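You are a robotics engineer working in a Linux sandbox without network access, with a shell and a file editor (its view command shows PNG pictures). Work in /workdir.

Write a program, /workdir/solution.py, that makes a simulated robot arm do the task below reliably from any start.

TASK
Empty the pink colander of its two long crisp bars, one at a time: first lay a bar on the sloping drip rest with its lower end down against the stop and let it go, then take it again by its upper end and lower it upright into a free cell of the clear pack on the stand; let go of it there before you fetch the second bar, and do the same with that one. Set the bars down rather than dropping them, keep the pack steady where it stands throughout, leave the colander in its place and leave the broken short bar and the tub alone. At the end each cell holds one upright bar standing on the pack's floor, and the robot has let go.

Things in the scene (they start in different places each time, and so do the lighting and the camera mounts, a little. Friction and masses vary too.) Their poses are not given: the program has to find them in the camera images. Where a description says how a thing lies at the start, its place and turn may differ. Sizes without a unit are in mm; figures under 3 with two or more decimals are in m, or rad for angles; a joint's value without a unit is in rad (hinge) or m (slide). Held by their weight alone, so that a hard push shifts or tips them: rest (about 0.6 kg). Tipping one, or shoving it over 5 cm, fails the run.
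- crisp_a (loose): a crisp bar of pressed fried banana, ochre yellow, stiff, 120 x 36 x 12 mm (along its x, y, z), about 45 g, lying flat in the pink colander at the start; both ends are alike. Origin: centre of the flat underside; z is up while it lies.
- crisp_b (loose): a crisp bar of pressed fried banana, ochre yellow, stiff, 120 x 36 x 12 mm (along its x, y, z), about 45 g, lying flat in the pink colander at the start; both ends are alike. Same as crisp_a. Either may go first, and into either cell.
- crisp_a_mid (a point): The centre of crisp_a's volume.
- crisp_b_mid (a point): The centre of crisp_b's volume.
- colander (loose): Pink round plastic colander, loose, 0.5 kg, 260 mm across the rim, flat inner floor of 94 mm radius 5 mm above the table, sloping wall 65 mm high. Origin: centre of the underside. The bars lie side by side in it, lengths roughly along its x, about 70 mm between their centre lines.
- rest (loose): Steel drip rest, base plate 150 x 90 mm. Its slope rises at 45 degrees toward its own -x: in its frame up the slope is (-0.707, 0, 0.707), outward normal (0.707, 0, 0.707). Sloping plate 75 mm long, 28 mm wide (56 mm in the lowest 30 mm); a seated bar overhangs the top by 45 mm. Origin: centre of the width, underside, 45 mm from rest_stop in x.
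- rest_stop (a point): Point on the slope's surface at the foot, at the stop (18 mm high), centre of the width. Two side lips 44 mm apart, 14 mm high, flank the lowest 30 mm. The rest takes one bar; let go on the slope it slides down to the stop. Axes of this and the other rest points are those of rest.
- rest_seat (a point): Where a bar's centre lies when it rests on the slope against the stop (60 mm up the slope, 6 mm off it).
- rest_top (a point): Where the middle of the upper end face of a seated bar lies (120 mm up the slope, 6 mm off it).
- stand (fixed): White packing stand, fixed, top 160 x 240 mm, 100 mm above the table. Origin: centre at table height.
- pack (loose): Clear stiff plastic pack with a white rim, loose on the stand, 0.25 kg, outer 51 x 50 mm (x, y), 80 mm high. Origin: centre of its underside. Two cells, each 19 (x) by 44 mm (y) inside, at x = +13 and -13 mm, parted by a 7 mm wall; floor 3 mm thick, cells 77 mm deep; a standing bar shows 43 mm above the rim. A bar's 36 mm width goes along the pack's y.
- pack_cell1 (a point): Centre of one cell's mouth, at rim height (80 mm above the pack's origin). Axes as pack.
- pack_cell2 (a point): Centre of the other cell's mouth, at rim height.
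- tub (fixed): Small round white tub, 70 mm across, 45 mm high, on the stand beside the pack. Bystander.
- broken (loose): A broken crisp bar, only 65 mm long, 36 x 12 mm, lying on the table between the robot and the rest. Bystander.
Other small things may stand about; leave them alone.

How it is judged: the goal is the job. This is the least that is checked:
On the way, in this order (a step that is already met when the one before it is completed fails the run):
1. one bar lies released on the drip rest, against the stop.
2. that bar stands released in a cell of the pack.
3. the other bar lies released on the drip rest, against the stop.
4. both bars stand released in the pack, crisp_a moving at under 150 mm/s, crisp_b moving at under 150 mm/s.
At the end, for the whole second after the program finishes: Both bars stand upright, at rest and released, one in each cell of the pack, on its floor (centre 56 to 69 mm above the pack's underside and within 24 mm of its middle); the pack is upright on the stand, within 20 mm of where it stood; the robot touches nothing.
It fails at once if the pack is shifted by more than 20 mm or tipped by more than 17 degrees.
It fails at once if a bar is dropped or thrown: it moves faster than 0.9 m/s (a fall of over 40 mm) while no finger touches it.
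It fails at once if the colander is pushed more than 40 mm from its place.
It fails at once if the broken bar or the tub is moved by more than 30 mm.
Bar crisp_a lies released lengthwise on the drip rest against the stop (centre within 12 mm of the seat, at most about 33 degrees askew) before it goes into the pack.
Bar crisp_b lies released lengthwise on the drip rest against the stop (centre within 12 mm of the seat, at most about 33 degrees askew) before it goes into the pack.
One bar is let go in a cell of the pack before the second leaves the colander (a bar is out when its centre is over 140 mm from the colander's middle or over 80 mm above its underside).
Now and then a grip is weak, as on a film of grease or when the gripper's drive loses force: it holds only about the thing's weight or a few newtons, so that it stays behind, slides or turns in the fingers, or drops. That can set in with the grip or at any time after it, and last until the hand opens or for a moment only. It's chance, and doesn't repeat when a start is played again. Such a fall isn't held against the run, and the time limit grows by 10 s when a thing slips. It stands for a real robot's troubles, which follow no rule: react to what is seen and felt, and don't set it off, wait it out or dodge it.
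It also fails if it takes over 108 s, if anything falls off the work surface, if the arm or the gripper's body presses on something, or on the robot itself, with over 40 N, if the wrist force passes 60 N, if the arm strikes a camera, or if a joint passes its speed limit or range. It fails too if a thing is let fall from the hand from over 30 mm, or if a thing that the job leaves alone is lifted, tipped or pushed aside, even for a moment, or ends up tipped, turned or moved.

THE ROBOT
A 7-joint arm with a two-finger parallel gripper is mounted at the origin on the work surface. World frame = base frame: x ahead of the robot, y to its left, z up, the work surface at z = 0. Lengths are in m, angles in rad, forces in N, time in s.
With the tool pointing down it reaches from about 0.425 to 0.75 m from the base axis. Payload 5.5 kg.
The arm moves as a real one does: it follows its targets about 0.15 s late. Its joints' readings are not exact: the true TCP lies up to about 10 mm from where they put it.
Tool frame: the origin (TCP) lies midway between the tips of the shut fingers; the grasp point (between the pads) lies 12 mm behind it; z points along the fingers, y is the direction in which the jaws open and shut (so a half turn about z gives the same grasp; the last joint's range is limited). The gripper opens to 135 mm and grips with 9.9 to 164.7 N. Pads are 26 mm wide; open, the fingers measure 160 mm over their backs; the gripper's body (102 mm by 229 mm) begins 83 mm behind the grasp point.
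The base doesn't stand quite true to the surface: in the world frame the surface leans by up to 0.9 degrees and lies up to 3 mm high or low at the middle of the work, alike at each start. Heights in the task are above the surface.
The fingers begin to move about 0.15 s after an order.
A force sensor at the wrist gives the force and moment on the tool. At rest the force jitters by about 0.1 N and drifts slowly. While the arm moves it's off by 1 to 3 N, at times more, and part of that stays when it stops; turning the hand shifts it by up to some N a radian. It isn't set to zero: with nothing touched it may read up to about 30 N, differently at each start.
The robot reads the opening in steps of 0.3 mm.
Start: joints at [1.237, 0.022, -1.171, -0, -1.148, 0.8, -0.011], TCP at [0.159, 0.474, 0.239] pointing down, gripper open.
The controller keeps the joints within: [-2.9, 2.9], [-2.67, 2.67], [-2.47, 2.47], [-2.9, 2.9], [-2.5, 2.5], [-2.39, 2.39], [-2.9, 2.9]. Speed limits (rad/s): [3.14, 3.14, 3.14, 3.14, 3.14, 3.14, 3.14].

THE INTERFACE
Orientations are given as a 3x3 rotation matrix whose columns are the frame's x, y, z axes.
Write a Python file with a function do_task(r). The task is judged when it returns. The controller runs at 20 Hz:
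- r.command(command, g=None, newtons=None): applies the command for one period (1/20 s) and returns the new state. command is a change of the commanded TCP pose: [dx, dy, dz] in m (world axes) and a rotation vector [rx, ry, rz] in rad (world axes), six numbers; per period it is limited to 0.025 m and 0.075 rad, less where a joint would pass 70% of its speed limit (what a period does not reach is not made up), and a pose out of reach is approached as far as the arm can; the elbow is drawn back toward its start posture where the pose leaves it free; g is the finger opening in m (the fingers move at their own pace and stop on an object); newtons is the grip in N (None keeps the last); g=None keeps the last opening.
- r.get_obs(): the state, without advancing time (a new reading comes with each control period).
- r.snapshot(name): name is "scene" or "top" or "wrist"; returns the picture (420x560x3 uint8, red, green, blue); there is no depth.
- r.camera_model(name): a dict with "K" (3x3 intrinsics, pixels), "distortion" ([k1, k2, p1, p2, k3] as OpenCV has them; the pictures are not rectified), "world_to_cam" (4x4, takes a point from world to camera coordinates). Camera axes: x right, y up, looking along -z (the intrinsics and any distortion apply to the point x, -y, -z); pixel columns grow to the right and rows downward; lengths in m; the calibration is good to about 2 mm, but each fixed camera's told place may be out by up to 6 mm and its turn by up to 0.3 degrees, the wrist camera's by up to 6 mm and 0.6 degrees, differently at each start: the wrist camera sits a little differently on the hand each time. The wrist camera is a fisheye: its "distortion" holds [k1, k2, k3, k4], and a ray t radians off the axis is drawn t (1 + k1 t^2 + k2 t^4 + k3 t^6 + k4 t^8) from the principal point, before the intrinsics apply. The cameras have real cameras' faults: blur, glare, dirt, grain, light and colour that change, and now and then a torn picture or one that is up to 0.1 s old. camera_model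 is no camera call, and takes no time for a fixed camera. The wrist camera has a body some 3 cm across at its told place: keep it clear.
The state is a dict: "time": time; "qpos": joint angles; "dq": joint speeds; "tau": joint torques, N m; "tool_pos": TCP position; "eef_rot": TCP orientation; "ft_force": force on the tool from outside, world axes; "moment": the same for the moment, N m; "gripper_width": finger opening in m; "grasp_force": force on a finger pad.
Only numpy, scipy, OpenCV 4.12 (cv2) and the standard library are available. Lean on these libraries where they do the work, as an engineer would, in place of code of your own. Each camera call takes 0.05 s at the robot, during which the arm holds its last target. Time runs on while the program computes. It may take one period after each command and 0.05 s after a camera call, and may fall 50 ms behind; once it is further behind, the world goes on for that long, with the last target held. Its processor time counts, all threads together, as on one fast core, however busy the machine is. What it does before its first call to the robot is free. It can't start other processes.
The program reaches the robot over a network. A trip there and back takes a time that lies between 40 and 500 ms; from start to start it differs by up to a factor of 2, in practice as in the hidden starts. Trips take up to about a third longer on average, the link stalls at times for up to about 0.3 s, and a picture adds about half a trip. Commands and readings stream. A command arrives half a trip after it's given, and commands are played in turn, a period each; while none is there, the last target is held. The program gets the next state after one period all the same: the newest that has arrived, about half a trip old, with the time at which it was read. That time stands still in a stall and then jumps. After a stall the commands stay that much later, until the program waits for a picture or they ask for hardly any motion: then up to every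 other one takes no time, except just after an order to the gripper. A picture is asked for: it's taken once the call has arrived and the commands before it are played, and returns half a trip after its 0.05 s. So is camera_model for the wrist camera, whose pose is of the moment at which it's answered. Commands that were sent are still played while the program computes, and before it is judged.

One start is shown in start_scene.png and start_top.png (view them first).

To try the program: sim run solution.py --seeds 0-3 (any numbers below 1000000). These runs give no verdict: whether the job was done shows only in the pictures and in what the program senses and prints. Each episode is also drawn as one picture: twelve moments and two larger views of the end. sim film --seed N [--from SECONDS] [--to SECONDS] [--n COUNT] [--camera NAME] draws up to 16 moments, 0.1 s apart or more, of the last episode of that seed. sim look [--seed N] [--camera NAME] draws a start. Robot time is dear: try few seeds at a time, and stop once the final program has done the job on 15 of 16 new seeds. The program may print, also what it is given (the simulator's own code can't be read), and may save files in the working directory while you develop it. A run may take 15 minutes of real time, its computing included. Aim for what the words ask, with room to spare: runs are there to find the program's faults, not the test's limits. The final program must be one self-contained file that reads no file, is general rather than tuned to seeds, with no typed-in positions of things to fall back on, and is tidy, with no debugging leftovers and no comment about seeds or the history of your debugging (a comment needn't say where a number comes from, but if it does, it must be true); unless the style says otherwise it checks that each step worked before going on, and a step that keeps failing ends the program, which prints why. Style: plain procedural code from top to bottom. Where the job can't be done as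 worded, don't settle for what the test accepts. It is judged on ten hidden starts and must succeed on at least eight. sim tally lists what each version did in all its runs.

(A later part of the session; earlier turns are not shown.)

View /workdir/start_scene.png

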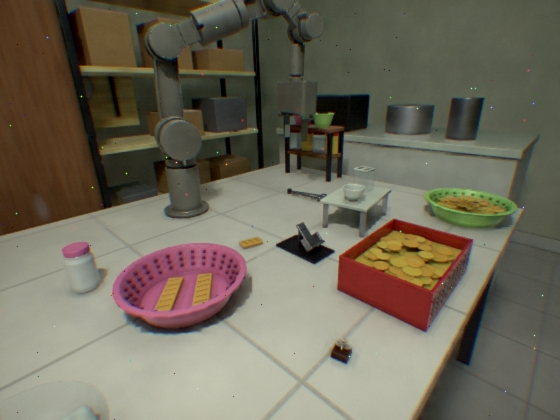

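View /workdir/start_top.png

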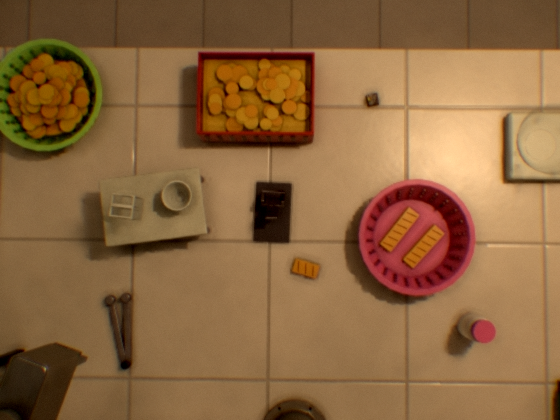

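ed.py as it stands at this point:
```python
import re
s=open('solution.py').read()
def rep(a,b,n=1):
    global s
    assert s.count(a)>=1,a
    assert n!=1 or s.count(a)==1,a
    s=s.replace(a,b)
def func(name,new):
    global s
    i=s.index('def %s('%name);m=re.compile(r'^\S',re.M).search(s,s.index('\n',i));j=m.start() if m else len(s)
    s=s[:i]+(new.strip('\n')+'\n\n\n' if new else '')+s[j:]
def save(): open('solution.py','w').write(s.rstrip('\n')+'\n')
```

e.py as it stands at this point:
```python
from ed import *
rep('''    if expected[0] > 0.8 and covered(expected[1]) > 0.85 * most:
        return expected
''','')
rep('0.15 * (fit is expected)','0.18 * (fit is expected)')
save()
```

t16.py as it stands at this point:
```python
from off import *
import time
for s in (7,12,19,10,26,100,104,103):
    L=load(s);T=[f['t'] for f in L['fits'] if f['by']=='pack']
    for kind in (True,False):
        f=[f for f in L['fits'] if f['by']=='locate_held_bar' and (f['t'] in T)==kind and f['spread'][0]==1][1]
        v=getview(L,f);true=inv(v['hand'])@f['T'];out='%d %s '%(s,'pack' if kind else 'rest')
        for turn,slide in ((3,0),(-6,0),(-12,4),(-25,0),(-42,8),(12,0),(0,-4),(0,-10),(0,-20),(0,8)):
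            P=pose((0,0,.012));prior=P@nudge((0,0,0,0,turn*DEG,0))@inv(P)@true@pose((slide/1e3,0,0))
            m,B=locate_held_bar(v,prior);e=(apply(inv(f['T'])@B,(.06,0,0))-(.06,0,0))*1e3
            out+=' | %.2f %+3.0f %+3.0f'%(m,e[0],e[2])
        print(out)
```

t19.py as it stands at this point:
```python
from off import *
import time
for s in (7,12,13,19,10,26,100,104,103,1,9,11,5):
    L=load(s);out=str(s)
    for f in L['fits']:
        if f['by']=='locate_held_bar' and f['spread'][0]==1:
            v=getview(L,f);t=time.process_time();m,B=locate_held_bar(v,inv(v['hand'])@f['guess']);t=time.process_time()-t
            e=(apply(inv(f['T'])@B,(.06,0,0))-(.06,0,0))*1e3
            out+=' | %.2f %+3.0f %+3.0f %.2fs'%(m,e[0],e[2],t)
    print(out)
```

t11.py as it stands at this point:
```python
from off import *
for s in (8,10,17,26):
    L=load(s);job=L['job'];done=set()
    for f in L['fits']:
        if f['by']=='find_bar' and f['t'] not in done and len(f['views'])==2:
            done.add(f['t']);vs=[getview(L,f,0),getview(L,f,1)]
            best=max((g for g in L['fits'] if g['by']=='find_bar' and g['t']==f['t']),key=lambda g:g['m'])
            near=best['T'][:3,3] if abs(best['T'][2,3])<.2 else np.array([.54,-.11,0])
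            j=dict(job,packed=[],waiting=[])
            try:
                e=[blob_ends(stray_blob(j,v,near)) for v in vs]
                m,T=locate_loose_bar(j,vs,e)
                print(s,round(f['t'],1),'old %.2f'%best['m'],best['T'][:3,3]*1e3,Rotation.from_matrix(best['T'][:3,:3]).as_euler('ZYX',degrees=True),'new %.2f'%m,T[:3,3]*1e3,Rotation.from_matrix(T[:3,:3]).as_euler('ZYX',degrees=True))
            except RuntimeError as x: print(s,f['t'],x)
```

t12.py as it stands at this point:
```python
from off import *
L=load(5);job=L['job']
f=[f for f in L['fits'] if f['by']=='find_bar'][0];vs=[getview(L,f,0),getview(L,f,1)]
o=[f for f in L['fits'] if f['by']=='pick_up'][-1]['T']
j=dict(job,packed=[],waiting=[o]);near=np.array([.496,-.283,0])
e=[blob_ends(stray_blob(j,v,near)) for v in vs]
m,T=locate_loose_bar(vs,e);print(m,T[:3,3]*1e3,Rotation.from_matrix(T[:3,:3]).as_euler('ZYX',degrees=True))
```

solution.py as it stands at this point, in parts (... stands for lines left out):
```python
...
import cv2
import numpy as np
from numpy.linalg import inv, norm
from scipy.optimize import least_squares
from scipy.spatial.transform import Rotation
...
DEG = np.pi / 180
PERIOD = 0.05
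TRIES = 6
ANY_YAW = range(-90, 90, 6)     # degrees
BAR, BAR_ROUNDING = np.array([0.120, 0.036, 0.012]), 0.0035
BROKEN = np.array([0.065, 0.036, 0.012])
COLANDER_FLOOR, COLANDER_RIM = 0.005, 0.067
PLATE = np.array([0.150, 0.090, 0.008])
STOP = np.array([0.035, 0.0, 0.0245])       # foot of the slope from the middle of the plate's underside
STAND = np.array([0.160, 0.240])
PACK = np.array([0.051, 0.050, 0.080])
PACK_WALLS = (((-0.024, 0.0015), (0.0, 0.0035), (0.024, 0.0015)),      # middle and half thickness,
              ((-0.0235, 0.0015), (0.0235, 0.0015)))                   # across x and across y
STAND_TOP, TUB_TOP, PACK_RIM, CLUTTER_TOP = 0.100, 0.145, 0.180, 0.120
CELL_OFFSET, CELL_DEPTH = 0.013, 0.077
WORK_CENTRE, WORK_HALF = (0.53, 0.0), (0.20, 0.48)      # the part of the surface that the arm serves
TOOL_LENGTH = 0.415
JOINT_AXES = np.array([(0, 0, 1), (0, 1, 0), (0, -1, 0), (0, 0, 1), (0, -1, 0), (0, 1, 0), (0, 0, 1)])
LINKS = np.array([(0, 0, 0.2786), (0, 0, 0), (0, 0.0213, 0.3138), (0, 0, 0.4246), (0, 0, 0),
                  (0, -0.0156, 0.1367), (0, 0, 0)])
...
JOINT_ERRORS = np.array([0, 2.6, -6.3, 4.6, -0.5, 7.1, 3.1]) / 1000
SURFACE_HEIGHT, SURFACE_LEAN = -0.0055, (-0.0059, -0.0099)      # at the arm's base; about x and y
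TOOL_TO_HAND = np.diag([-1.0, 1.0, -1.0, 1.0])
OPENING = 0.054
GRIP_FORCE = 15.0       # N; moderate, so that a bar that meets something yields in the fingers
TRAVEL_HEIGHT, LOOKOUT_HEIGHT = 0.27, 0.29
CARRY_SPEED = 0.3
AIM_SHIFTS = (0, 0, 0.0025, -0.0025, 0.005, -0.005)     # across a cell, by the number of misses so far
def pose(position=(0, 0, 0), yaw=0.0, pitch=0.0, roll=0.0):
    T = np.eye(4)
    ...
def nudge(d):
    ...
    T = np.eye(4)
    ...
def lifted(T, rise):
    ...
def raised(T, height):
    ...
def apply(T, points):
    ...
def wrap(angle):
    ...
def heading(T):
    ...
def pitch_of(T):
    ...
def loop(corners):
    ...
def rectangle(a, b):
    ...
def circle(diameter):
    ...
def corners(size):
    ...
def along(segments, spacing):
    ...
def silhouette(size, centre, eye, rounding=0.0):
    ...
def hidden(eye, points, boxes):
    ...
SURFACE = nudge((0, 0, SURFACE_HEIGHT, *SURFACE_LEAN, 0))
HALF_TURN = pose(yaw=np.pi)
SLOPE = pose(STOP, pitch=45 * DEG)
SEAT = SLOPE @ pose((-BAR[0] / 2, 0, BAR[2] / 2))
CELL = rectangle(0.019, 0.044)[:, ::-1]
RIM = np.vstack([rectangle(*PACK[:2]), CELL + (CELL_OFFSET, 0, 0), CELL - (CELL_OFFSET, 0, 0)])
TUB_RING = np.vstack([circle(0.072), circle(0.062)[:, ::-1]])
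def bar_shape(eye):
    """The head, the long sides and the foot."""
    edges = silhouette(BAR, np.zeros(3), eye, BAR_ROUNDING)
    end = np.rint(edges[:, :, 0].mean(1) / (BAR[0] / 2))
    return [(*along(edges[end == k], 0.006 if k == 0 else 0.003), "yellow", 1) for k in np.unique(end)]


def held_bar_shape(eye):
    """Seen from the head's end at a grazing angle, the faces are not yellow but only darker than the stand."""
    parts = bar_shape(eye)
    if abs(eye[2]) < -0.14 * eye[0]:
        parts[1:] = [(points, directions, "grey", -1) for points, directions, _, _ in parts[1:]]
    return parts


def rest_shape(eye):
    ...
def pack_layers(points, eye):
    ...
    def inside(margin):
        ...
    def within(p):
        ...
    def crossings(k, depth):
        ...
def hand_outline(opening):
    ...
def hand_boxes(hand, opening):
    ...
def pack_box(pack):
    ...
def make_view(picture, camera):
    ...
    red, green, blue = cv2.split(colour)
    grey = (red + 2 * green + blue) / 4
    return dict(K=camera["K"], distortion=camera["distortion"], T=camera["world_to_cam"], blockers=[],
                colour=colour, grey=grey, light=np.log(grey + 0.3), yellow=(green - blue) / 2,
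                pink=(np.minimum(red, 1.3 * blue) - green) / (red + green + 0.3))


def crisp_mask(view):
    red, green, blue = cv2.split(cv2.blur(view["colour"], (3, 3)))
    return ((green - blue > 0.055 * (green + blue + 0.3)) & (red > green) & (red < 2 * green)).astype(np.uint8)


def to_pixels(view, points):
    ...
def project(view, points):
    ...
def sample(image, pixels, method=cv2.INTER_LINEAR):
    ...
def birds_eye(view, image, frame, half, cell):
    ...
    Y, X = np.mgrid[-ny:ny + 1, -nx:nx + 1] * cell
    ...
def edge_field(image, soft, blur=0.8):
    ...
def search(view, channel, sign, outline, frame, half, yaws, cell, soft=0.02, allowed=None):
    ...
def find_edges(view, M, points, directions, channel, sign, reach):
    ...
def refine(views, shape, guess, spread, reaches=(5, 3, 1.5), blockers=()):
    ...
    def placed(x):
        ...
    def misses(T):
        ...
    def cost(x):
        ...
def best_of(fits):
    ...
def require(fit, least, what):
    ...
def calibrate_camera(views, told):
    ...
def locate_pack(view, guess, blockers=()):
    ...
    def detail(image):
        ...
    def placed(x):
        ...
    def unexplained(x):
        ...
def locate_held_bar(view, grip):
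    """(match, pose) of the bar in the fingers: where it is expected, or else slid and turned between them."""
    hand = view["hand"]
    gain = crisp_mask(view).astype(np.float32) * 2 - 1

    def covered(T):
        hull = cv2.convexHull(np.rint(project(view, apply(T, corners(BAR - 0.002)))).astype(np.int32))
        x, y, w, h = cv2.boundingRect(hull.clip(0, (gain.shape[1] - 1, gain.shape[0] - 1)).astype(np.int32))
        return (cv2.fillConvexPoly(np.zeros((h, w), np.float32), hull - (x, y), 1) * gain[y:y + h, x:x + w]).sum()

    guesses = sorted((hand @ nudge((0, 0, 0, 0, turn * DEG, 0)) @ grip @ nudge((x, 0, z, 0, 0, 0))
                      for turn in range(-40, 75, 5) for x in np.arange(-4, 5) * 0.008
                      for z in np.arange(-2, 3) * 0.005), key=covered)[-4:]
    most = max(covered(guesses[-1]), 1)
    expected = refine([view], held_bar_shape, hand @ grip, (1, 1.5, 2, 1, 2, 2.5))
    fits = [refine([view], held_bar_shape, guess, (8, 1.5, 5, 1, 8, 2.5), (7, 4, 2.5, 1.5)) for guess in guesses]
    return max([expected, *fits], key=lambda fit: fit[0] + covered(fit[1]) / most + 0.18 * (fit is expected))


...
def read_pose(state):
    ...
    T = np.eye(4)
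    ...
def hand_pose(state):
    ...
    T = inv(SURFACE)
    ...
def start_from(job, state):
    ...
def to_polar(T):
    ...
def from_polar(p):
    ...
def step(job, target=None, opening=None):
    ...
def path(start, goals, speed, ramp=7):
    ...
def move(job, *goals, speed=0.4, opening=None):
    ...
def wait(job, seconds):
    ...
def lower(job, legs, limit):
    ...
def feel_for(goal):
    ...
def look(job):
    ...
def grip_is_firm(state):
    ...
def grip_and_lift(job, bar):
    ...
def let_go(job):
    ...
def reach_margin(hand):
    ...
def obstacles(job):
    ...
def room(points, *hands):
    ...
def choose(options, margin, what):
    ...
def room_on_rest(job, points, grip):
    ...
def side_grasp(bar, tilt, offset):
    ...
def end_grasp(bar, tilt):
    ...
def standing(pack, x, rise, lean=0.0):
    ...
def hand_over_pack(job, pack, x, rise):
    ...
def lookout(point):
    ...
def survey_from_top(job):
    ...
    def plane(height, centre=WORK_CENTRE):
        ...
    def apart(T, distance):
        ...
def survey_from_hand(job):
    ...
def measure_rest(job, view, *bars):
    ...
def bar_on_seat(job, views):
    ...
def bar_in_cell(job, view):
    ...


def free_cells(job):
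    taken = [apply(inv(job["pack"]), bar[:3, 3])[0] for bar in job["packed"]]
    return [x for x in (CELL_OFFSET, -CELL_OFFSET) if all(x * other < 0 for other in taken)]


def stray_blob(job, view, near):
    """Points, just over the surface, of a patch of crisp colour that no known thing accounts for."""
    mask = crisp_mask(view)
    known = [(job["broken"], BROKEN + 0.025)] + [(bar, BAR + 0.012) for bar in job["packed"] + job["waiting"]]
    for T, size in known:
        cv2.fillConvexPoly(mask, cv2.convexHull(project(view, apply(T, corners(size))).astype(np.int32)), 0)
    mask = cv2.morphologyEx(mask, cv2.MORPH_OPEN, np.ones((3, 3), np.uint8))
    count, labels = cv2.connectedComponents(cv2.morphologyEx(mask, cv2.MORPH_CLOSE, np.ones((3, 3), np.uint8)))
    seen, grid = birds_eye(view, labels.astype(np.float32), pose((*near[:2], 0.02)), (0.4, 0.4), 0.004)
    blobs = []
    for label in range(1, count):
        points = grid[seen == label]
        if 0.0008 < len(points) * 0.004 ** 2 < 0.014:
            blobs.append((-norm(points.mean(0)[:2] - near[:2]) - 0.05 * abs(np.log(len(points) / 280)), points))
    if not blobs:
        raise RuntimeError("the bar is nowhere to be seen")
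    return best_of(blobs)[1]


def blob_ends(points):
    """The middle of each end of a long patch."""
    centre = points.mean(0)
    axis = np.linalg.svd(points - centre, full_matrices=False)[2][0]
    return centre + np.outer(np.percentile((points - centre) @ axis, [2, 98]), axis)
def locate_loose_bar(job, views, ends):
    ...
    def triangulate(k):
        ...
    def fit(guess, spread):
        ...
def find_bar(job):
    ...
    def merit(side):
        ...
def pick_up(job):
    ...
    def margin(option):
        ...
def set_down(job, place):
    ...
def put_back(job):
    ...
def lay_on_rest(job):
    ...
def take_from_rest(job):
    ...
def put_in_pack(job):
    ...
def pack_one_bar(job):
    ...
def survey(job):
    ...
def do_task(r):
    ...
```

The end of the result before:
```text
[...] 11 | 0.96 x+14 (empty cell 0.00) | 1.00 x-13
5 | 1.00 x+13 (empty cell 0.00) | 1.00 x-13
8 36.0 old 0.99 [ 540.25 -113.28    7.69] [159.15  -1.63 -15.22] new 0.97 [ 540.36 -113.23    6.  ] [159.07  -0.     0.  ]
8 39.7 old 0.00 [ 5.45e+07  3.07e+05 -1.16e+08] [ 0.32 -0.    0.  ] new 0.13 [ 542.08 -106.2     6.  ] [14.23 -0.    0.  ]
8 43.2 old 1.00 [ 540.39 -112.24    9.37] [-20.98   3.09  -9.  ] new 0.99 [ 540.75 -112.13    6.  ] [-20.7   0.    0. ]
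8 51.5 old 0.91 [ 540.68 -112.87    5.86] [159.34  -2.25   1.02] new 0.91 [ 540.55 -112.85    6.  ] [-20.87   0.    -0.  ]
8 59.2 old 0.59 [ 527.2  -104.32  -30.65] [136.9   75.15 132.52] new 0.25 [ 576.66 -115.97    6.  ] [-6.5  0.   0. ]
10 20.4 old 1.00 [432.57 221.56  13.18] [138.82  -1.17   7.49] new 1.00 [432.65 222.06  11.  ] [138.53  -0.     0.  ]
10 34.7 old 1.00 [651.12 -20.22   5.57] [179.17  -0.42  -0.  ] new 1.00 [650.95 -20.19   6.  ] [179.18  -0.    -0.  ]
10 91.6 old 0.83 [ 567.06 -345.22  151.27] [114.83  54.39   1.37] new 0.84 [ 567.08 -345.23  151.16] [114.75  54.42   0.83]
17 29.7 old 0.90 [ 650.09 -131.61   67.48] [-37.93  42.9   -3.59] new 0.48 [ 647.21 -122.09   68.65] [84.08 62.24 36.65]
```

```bash
cd /workdir && cat > e.py <<'X'
from ed import *
func('held_bar_shape','''def grazing(eye):
    """Whether a bar is seen so nearly from its head's end that its faces mirror the light."""
    return abs(eye[2]) < -0.14 * eye[0]


def held_bar_shape(eye):
    """At a grazing angle the faces are not yellow, but only darker than the stand."""
    parts = bar_shape(eye)
    if grazing(eye):
        parts[1:] = [(points, directions, "grey", -1) for points, directions, _, _ in parts[1:]]
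    return parts
''')
rep('''    return max([expected, *fits], key=lambda fit: fit[0] + covered(fit[1]) / most + 0.18 * (fit is expected))
''','''    trust = 0.4 if grazing(inv(view["T"] @ hand @ grip)[:3, 3]) else 0.18
    return max([expected, *fits], key=lambda fit: fit[0] + covered(fit[1]) / most + trust * (fit is expected))
''')
func('crisp_mask','''def crisp_mask(view, level=0.055):
    red, green, blue = cv2.split(cv2.blur(view["colour"], (3, 3)))
    return ((green - blue > level * (green + blue + 0.3)) & (red > green) & (red < 2 * green)).astype(np.uint8)
''')
func('stray_blob','''def stray_blob(job, view, near):
    """Points, just over the surface, of a patch of crisp colour that no known thing accounts for."""
    known = [(job["broken"], BROKEN + 0.025)] + [(bar, BAR + 0.012) for bar in job["packed"] + job["waiting"]]
    kernel, blobs = np.ones((3, 3), np.uint8), []
    for level in (0.055, 0.1, 0.16):
        mask = crisp_mask(view, level)
        for T, size in known:
            cv2.fillConvexPoly(mask, cv2.convexHull(project(view, apply(T, corners(size))).astype(np.int32)), 0)
        mask = cv2.morphologyEx(cv2.morphologyEx(mask, cv2.MORPH_OPEN, kernel), cv2.MORPH_CLOSE, kernel)
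        count, labels = cv2.connectedComponents(mask)
        seen, grid = birds_eye(view, labels.astype(np.float32), pose((*near[:2], 0.02)), (0.4, 0.4), 0.004)
        for points in (grid[seen == label] for label in range(1, count)):
            size = len(points) * 0.004 ** 2 / (BAR[0] * BAR[1])
            if 0.2 < size < 3.2:
                blobs.append((-norm(points.mean(0)[:2] - near[:2]) - 0.05 * abs(np.log(size)), points))
    if not blobs:
        raise RuntimeError("the bar is nowhere to be seen")
    return best_of(blobs)[1]
''')
save()
X
python3 e.py; python3 t16.py | grep -E "^(10|104|103|7) pack"; python3 t19.py | grep -E "^10[34]";  python3 t11.py; python3 t12.py 2>&1 | tail -1; sed -i 's/locate_loose_bar(vs/locate_loose_bar(j,vs/' t12.py; python3 t12.py
```

```text
7 pack  | 0.87  -0  -0 | 0.94  +7  +1 | 0.94  +6  +1 | 0.94  +5  +1 | 0.94  +6  +1 | 0.94  +7  +1 | 0.84  -4  -1 | 0.94  +3  +1 | 0.94  +9  +2 | 0.93  +8  +2
10 pack  | 1.00  +0  -0 | 1.00  +1  +0 | 1.00  +2  +0 | 1.00  +2  +0 | 1.00  +2  +0 | 1.00  +2  +0 | 1.00  -4  -1 | 1.00  -1  -0 | 1.00  +2  +0 | 0.98  +8  +1
104 pack  | 1.00  -0  +0 | 0.97  -2  -0 | 1.00 +12  -0 | 0.95  -6  -0 | 0.97  -3  -0 | 0.73  -3 -20 | 0.94  -4  -0 | 0.97 -10  -0 | 0.87 -20  -0 | 1.00  +8  -0
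103 pack  | 0.90  -0  -0 | 0.94  -0 +13 | 1.00  -8 +12 | 0.92  -5  -0 | 0.97  -2 +13 | 1.00  -7 +12 | 0.93  -4  -0 | 0.82 -10  -0 | 1.00  -9 +12 | 0.94  +8  +0
104 | 0.97  -0  +0 0.16s | 0.90  -0  +0 0.17s | 1.00  +0  +0 0.16s | 0.83  +0  +0 0.17s
103 | 0.92  +0  -0 0.17s | 1.00  -0  +0 0.17s | 0.95  +0  -0 0.16s | 0.90  +0  -0 0.16s
8 36.0 old 0.99 [ 540.25 -113.28    7.69] [159.15  -1.63 -15.22] new 0.97 [ 540.36 -113.23    6.  ] [159.07  -0.     0.  ]
8 39.7 old 0.00 [ 5.45e+07  3.07e+05 -1.16e+08] [ 0.32 -0.    0.  ] new 0.13 [ 542.08 -106.2     6.  ] [14.23 -0.    0.  ]
8 43.2 old 1.00 [ 540.39 -112.24    9.37] [-20.98   3.09  -9.  ] new 0.99 [ 540.75 -112.13    6.  ] [-20.7   0.    0. ]
8 51.5 old 0.91 [ 540.68 -112.87    5.86] [159.34  -2.25   1.02] new 0.91 [ 540.55 -112.85    6.  ] [-20.87   0.    -0.  ]
8 59.2 old 0.59 [ 527.2  -104.32  -30.65] [136.9   75.15 132.52] new 0.25 [ 576.66 -115.97    6.  ] [-6.5  0.   0. ]
10 20.4 old 1.00 [432.57 221.56  13.18] [138.82  -1.17   7.49] new 1.00 [432.65 222.06  11.  ] [138.53  -0.     0.  ]
10 34.7 old 1.00 [651.12 -20.22   5.57] [179.17  -0.42  -0.  ] new 1.00 [650.95 -20.19   6.  ] [179.18  -0.    -0.  ]
10 91.6 old 0.83 [ 567.06 -345.22  151.27] [114.83  54.39   1.37] new 0.84 [ 567.06 -345.2   151.25] [114.75  54.41   1.02]
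17 29.7 old 0.90 [ 650.09 -131.61   67.48] [-37.93  42.9   -3.59] new 0.48 [ 647.21 -122.09   68.65] [84.08 62.24 36.65]
TypeError: locate_loose_bar() missing 1 required positional argument: 'ends'
0.8333333333333334 [ 496.6  -283.42   16.4 ] [-127.33   -3.4    -7.93]
```

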